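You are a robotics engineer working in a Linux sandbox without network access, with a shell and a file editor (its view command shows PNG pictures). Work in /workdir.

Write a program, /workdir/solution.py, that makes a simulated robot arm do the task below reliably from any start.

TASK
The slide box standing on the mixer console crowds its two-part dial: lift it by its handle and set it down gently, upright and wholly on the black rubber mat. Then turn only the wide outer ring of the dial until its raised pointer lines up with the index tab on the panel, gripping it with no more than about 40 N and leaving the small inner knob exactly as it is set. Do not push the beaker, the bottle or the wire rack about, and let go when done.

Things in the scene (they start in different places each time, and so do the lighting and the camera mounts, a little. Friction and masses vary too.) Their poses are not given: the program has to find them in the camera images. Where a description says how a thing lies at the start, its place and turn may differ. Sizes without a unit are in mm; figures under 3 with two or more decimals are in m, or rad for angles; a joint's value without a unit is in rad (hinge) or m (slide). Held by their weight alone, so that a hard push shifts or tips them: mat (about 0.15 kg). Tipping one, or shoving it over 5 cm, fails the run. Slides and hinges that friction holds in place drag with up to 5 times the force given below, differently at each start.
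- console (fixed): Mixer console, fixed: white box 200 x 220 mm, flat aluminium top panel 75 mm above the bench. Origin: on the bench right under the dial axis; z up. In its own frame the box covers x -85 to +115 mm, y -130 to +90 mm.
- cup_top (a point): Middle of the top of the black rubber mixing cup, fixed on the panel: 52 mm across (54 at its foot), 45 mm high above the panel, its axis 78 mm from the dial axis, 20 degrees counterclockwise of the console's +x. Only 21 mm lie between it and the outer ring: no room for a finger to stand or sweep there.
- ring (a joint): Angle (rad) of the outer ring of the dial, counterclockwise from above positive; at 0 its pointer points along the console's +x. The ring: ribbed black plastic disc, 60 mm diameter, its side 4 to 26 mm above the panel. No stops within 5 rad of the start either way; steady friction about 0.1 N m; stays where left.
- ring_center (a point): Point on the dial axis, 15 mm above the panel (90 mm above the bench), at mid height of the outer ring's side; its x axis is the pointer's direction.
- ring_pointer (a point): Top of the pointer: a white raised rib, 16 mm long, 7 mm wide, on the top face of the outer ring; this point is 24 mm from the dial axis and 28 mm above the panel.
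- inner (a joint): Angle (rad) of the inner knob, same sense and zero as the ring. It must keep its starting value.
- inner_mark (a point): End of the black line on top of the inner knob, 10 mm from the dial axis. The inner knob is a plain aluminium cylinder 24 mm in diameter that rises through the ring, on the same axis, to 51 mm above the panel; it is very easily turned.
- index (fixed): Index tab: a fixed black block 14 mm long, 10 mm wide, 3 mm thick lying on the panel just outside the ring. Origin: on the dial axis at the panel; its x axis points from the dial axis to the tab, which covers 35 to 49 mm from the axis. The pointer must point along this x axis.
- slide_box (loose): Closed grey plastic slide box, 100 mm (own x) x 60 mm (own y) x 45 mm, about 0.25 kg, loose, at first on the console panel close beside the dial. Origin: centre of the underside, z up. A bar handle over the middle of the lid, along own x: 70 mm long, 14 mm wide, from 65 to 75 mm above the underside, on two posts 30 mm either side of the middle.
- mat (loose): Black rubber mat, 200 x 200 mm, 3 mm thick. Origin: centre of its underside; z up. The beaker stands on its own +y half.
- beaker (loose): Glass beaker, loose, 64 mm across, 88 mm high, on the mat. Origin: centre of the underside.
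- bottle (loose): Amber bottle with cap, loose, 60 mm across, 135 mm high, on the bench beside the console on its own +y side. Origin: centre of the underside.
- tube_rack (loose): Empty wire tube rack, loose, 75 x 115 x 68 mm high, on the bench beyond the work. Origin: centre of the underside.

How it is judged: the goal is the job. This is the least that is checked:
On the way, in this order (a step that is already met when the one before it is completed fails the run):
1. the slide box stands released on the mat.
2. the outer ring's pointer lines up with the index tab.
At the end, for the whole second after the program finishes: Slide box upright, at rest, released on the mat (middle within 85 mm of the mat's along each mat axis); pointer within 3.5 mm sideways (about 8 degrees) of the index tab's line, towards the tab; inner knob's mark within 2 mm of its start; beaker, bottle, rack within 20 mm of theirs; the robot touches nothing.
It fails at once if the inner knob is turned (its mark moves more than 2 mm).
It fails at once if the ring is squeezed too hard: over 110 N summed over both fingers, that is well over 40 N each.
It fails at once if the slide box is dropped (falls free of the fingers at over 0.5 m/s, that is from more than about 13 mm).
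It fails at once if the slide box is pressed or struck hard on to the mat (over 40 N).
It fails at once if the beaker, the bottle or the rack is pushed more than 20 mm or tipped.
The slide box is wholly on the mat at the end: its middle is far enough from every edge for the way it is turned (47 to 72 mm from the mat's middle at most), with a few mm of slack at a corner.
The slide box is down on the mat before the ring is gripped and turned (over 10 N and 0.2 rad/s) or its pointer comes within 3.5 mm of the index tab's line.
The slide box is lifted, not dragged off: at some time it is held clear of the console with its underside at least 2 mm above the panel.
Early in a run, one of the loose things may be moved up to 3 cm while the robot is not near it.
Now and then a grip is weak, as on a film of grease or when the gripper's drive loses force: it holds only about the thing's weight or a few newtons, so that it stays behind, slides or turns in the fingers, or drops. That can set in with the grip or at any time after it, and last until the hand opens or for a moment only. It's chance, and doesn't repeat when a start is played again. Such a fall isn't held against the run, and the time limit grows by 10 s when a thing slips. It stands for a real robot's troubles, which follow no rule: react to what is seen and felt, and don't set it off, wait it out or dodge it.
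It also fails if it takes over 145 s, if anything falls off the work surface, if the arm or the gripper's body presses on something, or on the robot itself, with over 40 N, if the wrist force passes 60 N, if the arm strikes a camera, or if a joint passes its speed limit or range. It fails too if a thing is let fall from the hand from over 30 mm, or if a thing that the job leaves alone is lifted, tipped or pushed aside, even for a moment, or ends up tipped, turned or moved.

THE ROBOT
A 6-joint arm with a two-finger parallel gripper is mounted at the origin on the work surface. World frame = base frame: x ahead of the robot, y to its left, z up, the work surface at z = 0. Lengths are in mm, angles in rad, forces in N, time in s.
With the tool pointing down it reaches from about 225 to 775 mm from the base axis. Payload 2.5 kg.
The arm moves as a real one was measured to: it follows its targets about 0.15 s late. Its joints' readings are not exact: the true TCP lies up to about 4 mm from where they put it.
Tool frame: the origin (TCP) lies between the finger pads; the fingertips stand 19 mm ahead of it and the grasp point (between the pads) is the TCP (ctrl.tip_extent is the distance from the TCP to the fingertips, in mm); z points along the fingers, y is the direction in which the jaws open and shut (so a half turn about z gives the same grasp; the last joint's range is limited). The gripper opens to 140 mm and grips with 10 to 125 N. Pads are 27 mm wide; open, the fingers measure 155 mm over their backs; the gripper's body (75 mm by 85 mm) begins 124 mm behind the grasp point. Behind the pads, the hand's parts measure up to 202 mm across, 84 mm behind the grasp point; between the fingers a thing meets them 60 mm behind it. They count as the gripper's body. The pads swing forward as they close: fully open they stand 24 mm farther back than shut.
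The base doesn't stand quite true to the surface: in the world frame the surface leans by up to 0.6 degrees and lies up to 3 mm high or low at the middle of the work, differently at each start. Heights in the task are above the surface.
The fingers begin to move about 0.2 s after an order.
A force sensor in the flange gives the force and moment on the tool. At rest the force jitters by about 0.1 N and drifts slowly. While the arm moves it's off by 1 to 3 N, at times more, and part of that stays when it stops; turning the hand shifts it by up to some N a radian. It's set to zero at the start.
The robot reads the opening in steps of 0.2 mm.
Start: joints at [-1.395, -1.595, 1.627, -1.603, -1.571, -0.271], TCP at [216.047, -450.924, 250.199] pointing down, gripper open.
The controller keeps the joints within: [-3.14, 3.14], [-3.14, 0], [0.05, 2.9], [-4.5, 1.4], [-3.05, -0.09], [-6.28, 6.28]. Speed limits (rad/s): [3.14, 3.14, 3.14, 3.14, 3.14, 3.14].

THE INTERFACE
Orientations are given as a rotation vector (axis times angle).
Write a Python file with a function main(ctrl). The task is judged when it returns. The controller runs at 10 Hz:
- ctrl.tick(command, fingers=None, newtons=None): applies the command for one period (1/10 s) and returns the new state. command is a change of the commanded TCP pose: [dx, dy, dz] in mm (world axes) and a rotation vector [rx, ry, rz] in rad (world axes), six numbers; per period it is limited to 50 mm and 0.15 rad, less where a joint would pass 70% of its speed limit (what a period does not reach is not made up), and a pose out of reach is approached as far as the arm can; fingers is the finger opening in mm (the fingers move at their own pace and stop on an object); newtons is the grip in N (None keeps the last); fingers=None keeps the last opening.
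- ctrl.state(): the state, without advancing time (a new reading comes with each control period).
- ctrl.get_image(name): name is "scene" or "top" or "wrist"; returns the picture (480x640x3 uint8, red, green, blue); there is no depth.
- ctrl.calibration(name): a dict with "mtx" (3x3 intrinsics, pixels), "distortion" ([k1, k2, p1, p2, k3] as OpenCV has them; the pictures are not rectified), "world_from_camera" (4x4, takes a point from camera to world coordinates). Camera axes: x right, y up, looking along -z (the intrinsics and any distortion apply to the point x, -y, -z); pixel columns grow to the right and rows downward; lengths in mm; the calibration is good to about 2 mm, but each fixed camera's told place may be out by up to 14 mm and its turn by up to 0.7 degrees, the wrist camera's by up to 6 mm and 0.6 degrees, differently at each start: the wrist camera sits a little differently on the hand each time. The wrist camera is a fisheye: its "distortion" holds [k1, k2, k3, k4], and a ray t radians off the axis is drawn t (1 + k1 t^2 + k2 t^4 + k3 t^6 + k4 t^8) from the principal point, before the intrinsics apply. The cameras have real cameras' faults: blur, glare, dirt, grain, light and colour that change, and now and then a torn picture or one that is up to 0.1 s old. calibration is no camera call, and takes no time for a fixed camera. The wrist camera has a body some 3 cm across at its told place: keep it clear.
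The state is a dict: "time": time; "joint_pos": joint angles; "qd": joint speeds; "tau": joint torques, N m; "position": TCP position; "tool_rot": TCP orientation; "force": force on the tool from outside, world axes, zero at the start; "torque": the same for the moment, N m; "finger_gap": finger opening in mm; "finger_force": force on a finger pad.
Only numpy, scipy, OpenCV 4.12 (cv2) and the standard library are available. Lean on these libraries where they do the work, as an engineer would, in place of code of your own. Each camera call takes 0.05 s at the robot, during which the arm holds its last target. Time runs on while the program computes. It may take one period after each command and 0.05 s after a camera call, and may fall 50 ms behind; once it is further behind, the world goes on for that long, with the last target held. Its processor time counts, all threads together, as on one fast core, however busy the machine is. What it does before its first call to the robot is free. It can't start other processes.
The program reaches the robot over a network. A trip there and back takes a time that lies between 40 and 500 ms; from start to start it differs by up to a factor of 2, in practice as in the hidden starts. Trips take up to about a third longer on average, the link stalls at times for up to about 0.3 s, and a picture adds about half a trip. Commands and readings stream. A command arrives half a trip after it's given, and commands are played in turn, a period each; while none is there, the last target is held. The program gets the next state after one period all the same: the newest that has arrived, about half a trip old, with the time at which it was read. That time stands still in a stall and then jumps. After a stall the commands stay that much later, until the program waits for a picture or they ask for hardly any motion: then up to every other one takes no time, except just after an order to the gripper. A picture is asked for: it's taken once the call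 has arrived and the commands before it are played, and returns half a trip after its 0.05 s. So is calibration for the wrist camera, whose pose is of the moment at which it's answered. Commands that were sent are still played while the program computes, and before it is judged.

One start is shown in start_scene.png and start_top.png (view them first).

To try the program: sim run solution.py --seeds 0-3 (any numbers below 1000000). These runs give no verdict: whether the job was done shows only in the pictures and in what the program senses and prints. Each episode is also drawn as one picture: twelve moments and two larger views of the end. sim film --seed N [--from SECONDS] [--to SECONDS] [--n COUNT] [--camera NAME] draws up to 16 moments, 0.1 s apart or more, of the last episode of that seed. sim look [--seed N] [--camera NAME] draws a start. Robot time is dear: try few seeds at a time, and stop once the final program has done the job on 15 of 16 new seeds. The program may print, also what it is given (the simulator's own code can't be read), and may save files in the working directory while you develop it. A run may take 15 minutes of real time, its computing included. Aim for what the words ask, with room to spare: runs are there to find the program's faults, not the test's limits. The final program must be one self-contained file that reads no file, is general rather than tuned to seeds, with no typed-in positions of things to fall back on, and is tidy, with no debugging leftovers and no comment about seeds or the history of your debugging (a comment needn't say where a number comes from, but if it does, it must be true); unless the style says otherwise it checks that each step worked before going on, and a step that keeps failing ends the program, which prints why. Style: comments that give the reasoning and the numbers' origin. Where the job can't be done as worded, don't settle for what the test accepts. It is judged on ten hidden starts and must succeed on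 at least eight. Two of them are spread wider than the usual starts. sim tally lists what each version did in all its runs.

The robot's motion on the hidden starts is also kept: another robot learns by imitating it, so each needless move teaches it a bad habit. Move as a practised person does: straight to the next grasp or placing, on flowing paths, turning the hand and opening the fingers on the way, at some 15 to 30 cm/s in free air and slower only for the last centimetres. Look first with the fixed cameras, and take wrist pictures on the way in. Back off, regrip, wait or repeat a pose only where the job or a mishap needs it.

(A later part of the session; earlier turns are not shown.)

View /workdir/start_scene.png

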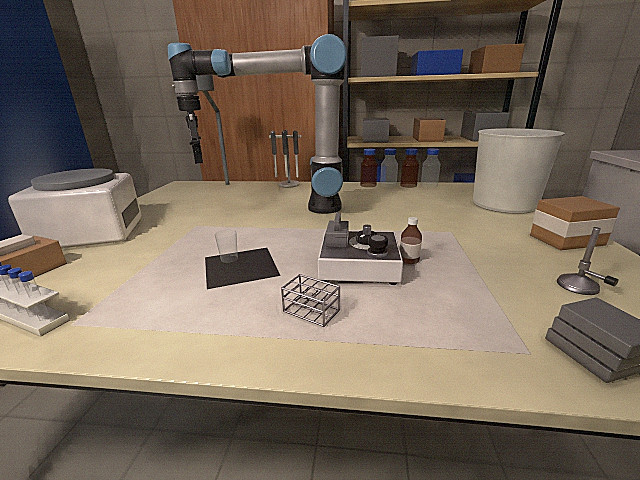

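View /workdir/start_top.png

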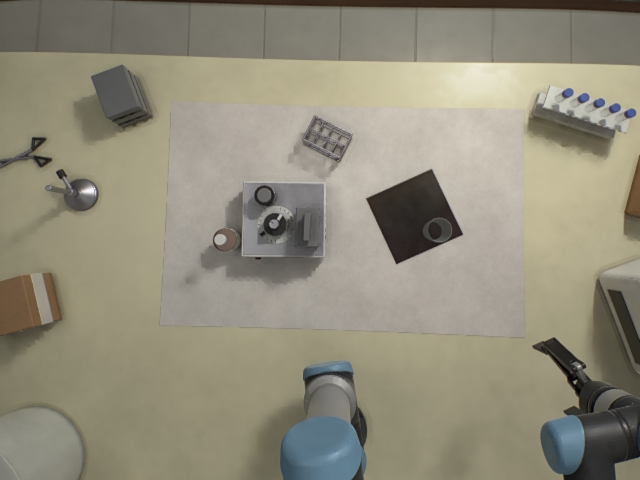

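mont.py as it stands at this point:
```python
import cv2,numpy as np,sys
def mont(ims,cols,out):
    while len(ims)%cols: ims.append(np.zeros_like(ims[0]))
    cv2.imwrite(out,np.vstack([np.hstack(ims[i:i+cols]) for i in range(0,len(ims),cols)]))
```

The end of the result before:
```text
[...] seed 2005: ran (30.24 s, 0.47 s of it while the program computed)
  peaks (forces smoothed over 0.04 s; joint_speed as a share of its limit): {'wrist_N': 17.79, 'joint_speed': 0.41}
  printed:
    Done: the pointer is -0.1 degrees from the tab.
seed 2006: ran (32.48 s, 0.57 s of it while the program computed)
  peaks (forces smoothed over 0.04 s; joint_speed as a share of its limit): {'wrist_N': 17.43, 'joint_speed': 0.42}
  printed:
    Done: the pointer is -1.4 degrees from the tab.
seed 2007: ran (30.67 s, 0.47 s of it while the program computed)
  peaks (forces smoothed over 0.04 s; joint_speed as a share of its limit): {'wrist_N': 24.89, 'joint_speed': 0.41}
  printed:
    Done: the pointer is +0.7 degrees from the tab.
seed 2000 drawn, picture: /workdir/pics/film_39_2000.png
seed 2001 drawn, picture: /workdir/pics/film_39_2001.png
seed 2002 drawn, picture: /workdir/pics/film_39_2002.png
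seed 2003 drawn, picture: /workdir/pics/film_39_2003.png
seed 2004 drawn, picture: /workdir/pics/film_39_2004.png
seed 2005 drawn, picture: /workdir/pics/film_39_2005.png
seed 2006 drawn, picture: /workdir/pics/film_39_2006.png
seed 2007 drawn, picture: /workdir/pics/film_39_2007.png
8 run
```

```bash
cd /workdir; sim run solution.py --seeds 2008-2015 2>&1 | tee final2.log | grep -v drawn
python3 - <<'E'
from mont import *; import glob
T=[];W=[]
for s in range(2000,2016):
    im=cv2.imread(sorted(glob.glob(f'pics/film_*_{s}.png'))[-1]); 
    t=cv2.resize(im[790:1010,750:1080],None,fx=1.5,fy=1.5,interpolation=cv2.INTER_CUBIC); w=cv2.resize(im[850:940,250:340],None,fx=5,fy=5,interpolation=cv2.INTER_CUBIC)
    for x in (t,w): cv2.putText(x,str(s),(5,20),0,.7,(0,0,255),2)
    T.append(t);W.append(w)
mont(T,4,'m.png');mont(W,4,'m2.png')
E
```

View /workdir/m.png

View /workdir/m2.png

```text
seed 2008: ran (32.87 s, 0.47 s of it while the program computed)
  peaks (forces smoothed over 0.04 s; joint_speed as a share of its limit): {'wrist_N': 15.53, 'joint_speed': 0.42}
  printed:
    Done: the pointer is -0.6 degrees from the tab.
seed 2009: ran (29.0 s, 0.51 s of it while the program computed)
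  peaks (forces smoothed over 0.04 s; joint_speed as a share of its limit): {'wrist_N': 19.04, 'joint_speed': 0.41}
  printed:
    Done: the pointer is +0.5 degrees from the tab.
seed 2010: ran (28.28 s, 0.49 s of it while the program computed)
  peaks (forces smoothed over 0.04 s; joint_speed as a share of its limit): {'wrist_N': 14.56, 'joint_speed': 0.41}
  printed:
    Done: the pointer is +0.6 degrees from the tab.
seed 2011: ran (33.52 s, 0.62 s of it while the program computed)
  peaks (forces smoothed over 0.04 s; joint_speed as a share of its limit): {'wrist_N': 13.88, 'joint_speed': 0.42}
  printed:
    The box slipped or is not where it should be; looking for it again.
    Done: the pointer is -1.2 degrees from the tab.
seed 2012: ran (30.48 s, 0.5 s of it while the program computed)
  peaks (forces smoothed over 0.04 s; joint_speed as a share of its limit): {'wrist_N': 17.98, 'joint_speed': 0.41}
  printed:
    Done: the pointer is +0.4 degrees from the tab.
seed 2013: ran (28.67 s, 0.49 s of it while the program computed)
  peaks (forces smoothed over 0.04 s; joint_speed as a share of its limit): {'wrist_N': 24.41, 'joint_speed': 0.42}
  printed:
    Done: the pointer is +1.6 degrees from the tab.
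seed 2014: ran (29.62 s, 0.52 s of it while the program computed)
  peaks (forces smoothed over 0.04 s; joint_speed as a share of its limit): {'wrist_N': 15.78, 'joint_speed': 0.4}
  printed:
    Done: the pointer is +0.8 degrees from the tab.
seed 2015: ran (26.97 s, 0.54 s of it while the program computed)
  peaks (forces smoothed over 0.04 s; joint_speed as a share of its limit): {'wrist_N': 14.64, 'joint_speed': 0.36}
  printed:
    Done: the pointer is +0.5 degrees from the tab.
8 run
```

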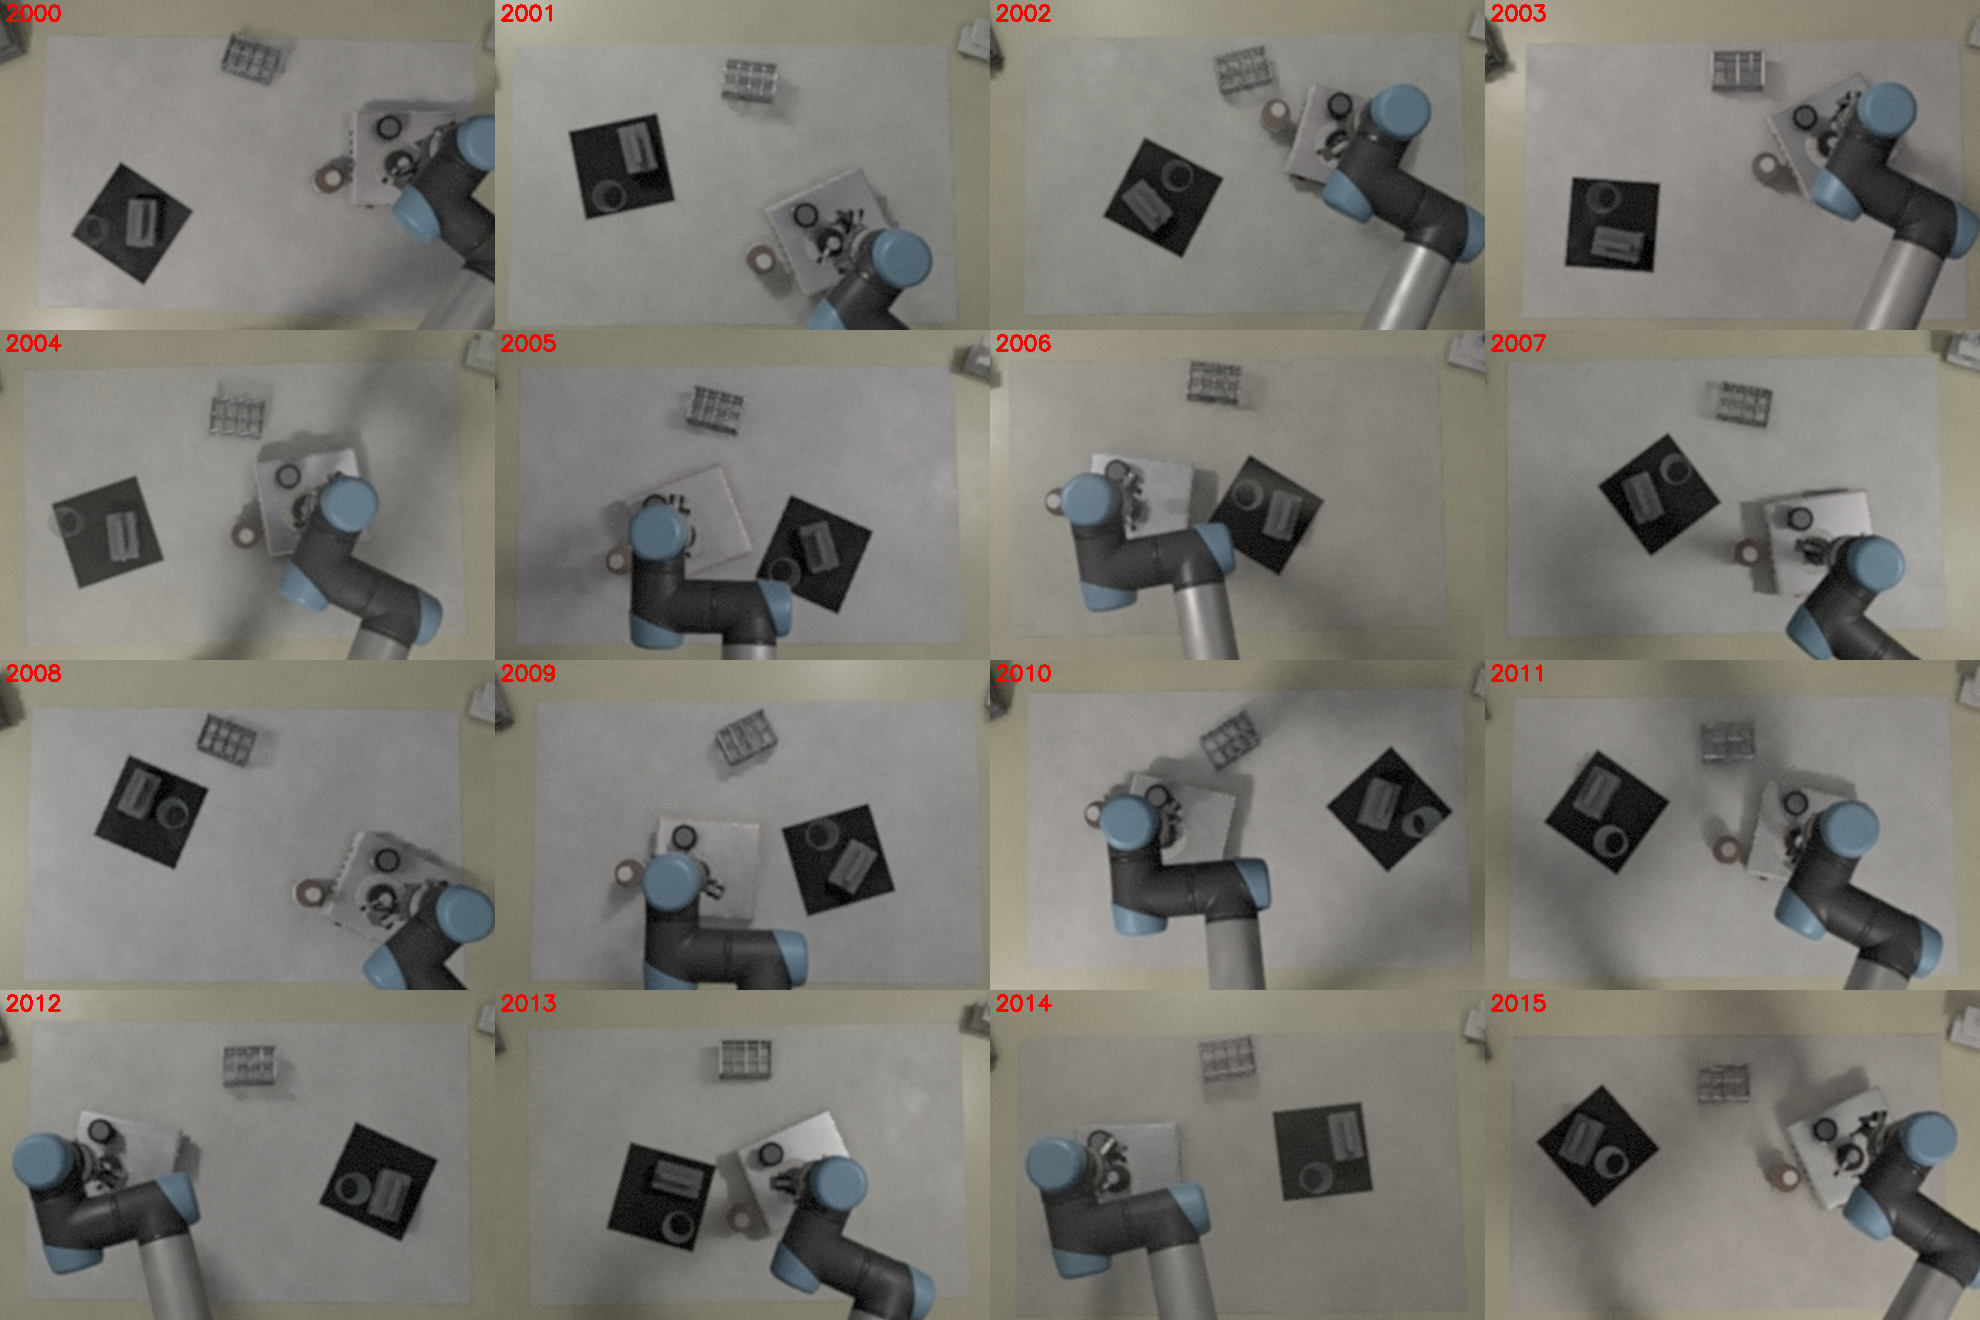

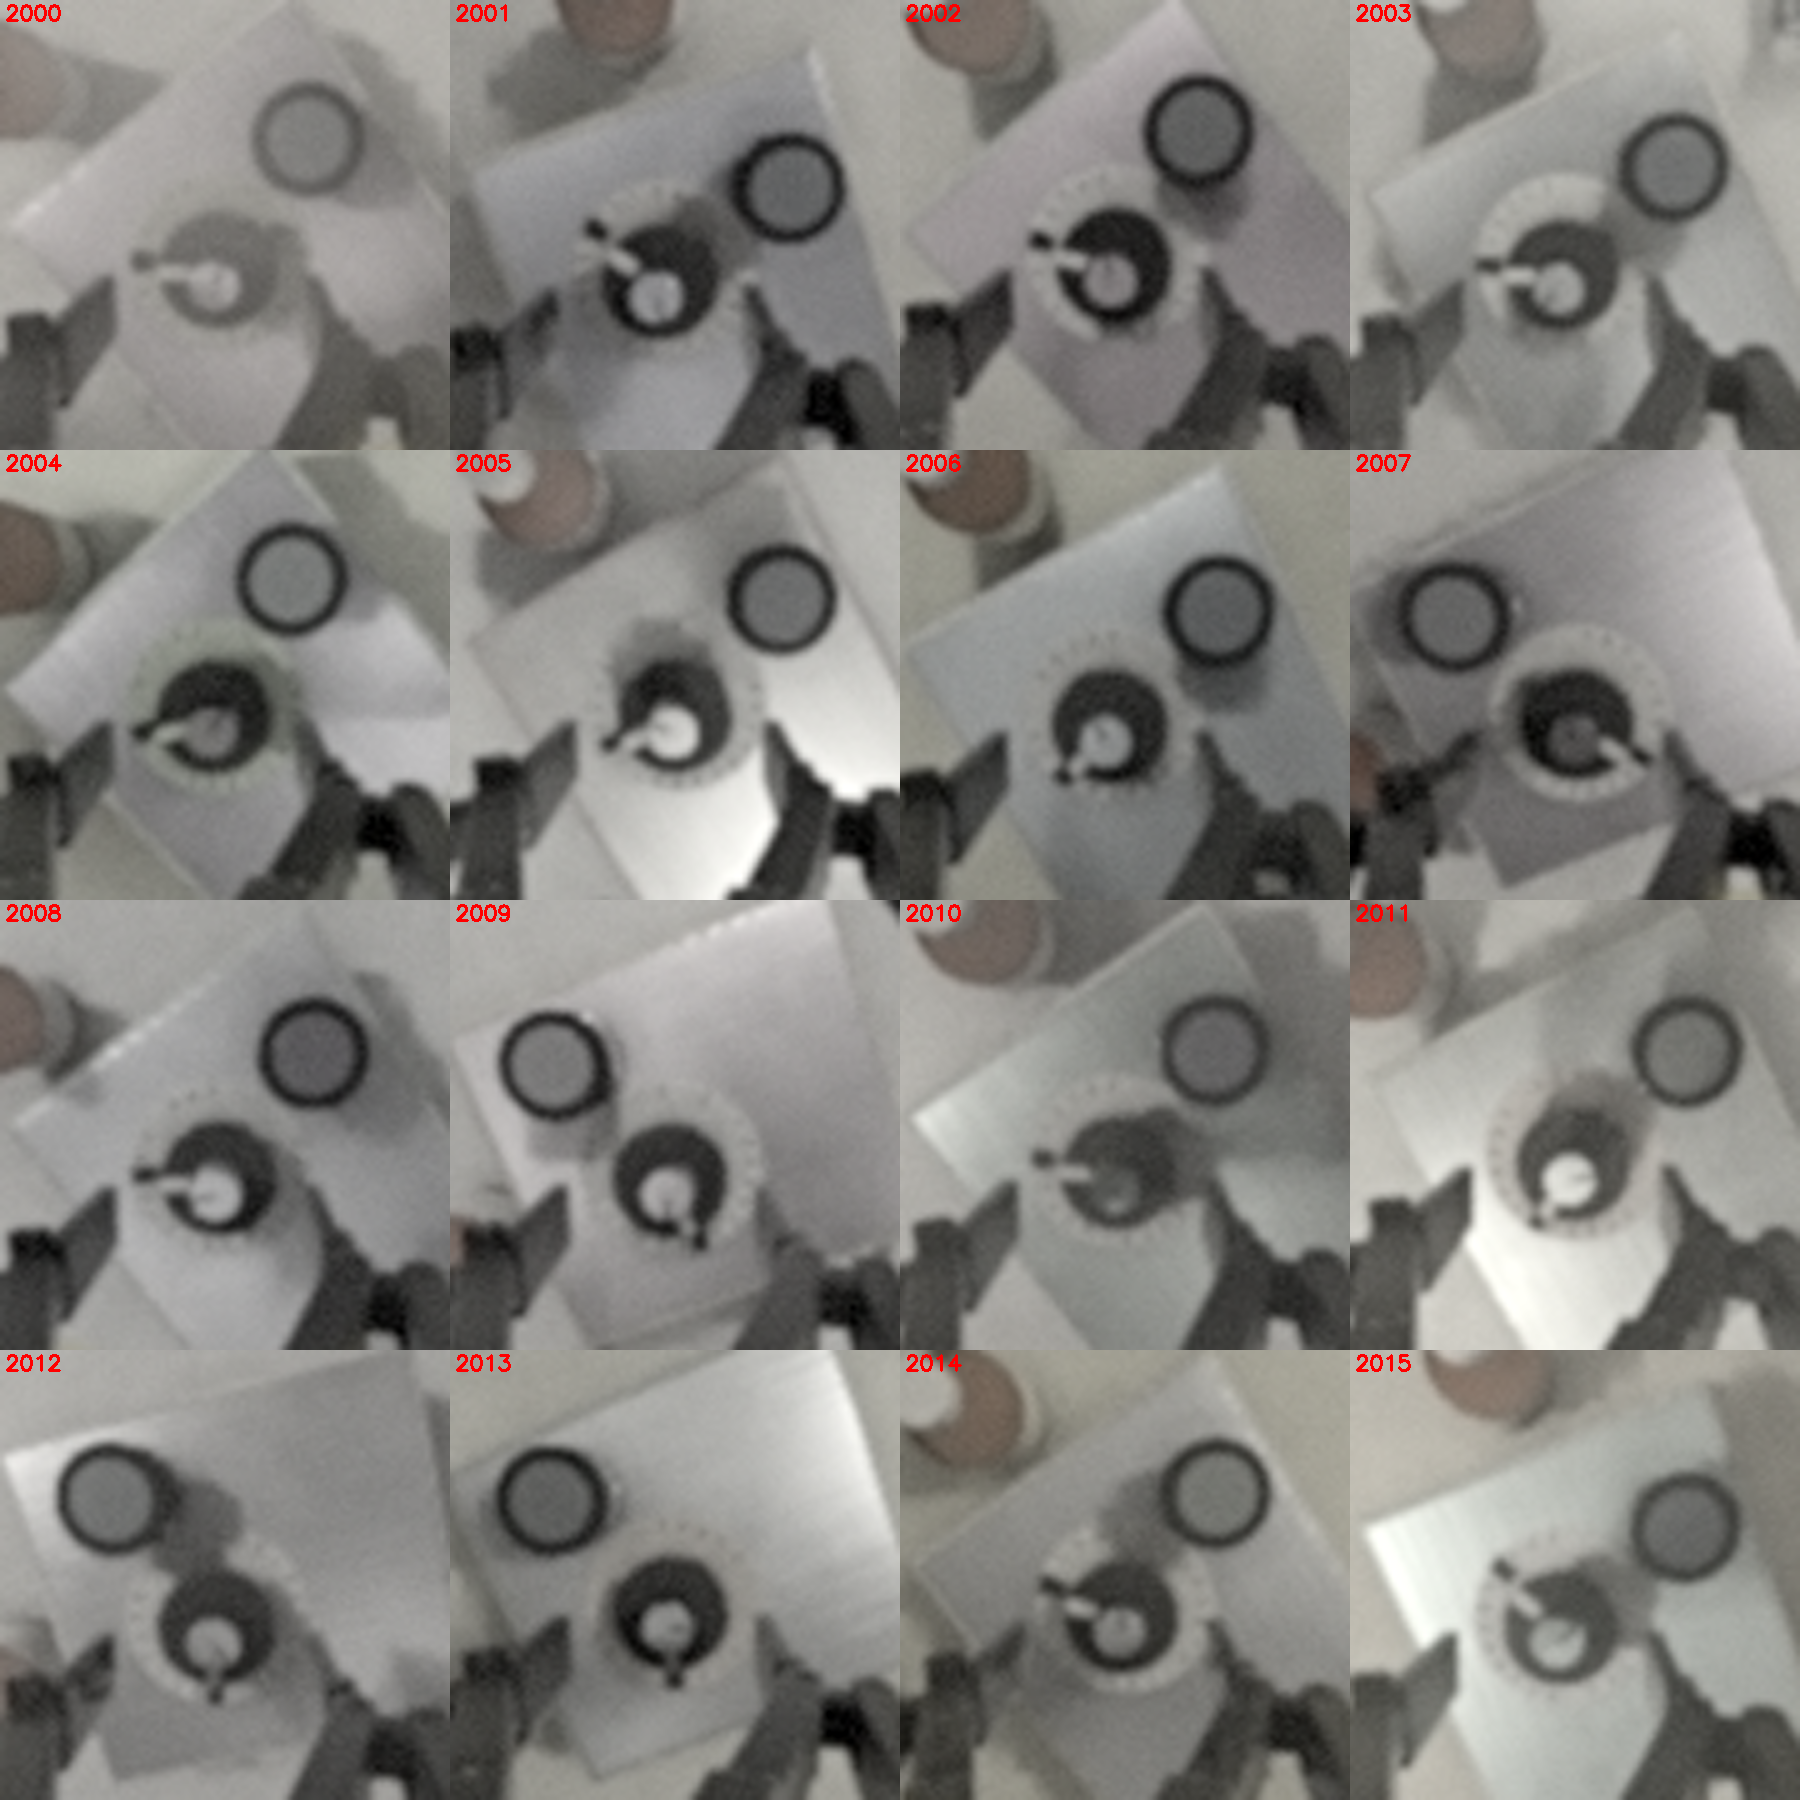

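```bash
cd /workdir && sim tally 2>&1 | tail -40; sim film --seed 2011 --from 5 --to 14 --n 16 2>&1 | tail -5; python3 -m py_compile solution.py && echo ok; grep -n -i "seed\|DBG\|imwrite\|open(" solution.py; wc -l solution.py
```

```text
versions 1-2: 5 runs
version 3, dev.py: 1 runs, on seeds 3; peak wrist force 2 N, highest fall 0 mm, largest shift of a thing to be left alone 0 mm
version 4, dev.py: 1 runs, on seeds 4; peak wrist force 56 N, highest fall 0 mm, largest shift of a thing to be left alone 0 mm
version 5, dev.py: 1 runs, on seeds 4; peak wrist force 21 N, highest fall 0 mm, largest shift of a thing to be left alone 0 mm
version 6, dev.py: 4 runs, on seeds 3,5-6,9; peak wrist force 28 N, highest fall 0 mm, largest shift of a thing to be left alone 0 mm
version 7, devd.py: 1 runs, on seeds 12; peak wrist force 16 N, highest fall 0 mm, largest shift of a thing to be left alone 0 mm
version 8, devd.py: 1 runs, on seeds 15; peak wrist force 22 N, highest fall 74 mm, largest shift of a thing to be left alone 0 mm
version 9, devd.py: 1 runs, on seeds 13; peak wrist force 48 N, highest fall 133 mm, largest shift of a thing to be left alone 194 mm
version 10, dev.py: 8 runs, on seeds 100-107; peak wrist force 25 N, highest fall 0 mm, largest shift of a thing to be left alone 0 mm
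version 11, dev.py: 4 runs, on seeds 102,108-110; peak wrist force 24 N, highest fall 0 mm, largest shift of a thing to be left alone 0 mm
version 12, dev.py: 3 runs, on seeds 0,111-112; peak wrist force 35 N, highest fall 0 mm, largest shift of a thing to be left alone 0 mm
version 13, devd.py: 1 runs, on seeds 11; peak wrist force 27 N, highest fall 0 mm, largest shift of a thing to be left alone 0 mm
version 14, solution.py as it stands: 16 runs, on seeds 2000-2015; peak wrist force 25 N, highest fall 0 mm, largest shift of a thing to be left alone 0 mm
picture: /workdir/pics/part_1_2011.png
ok
880 solution.py
```

View /workdir/pics/part_1_2011.png

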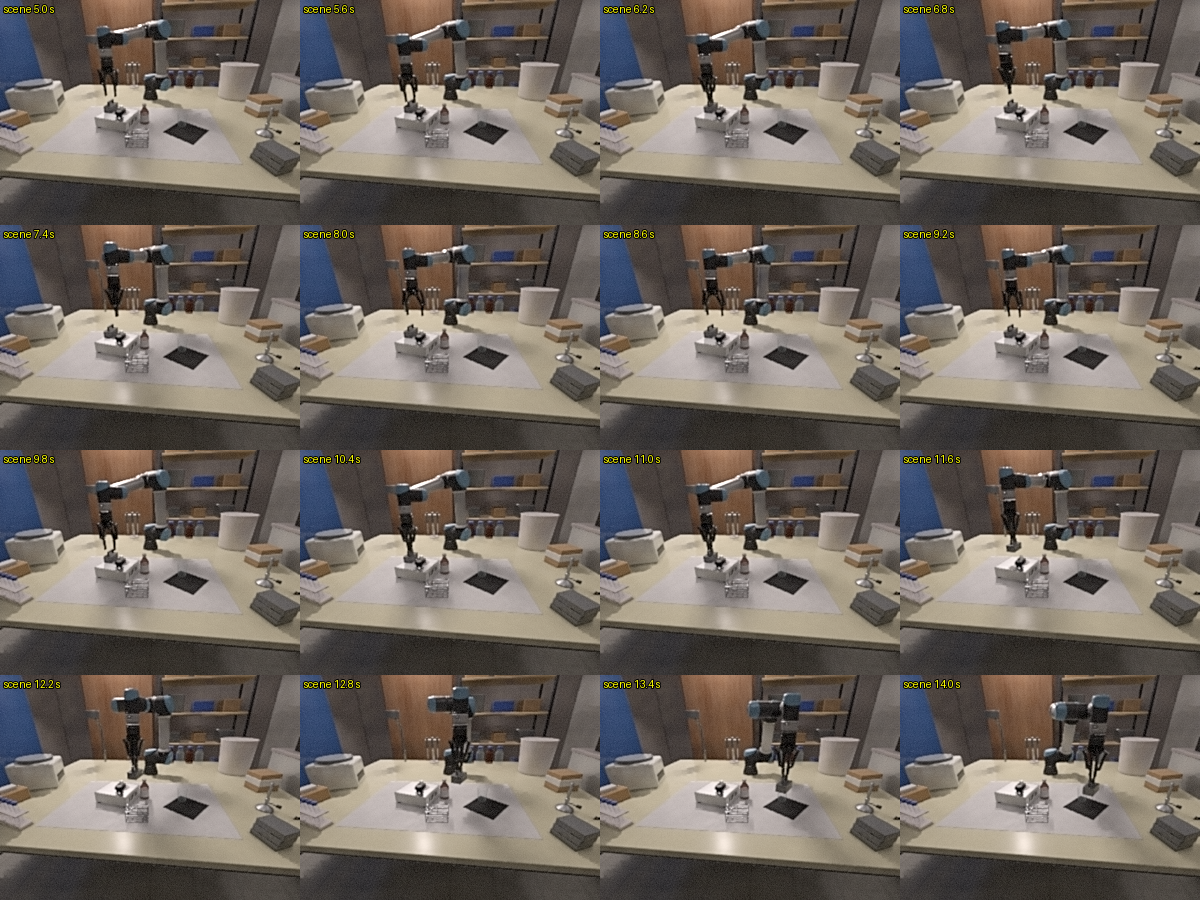

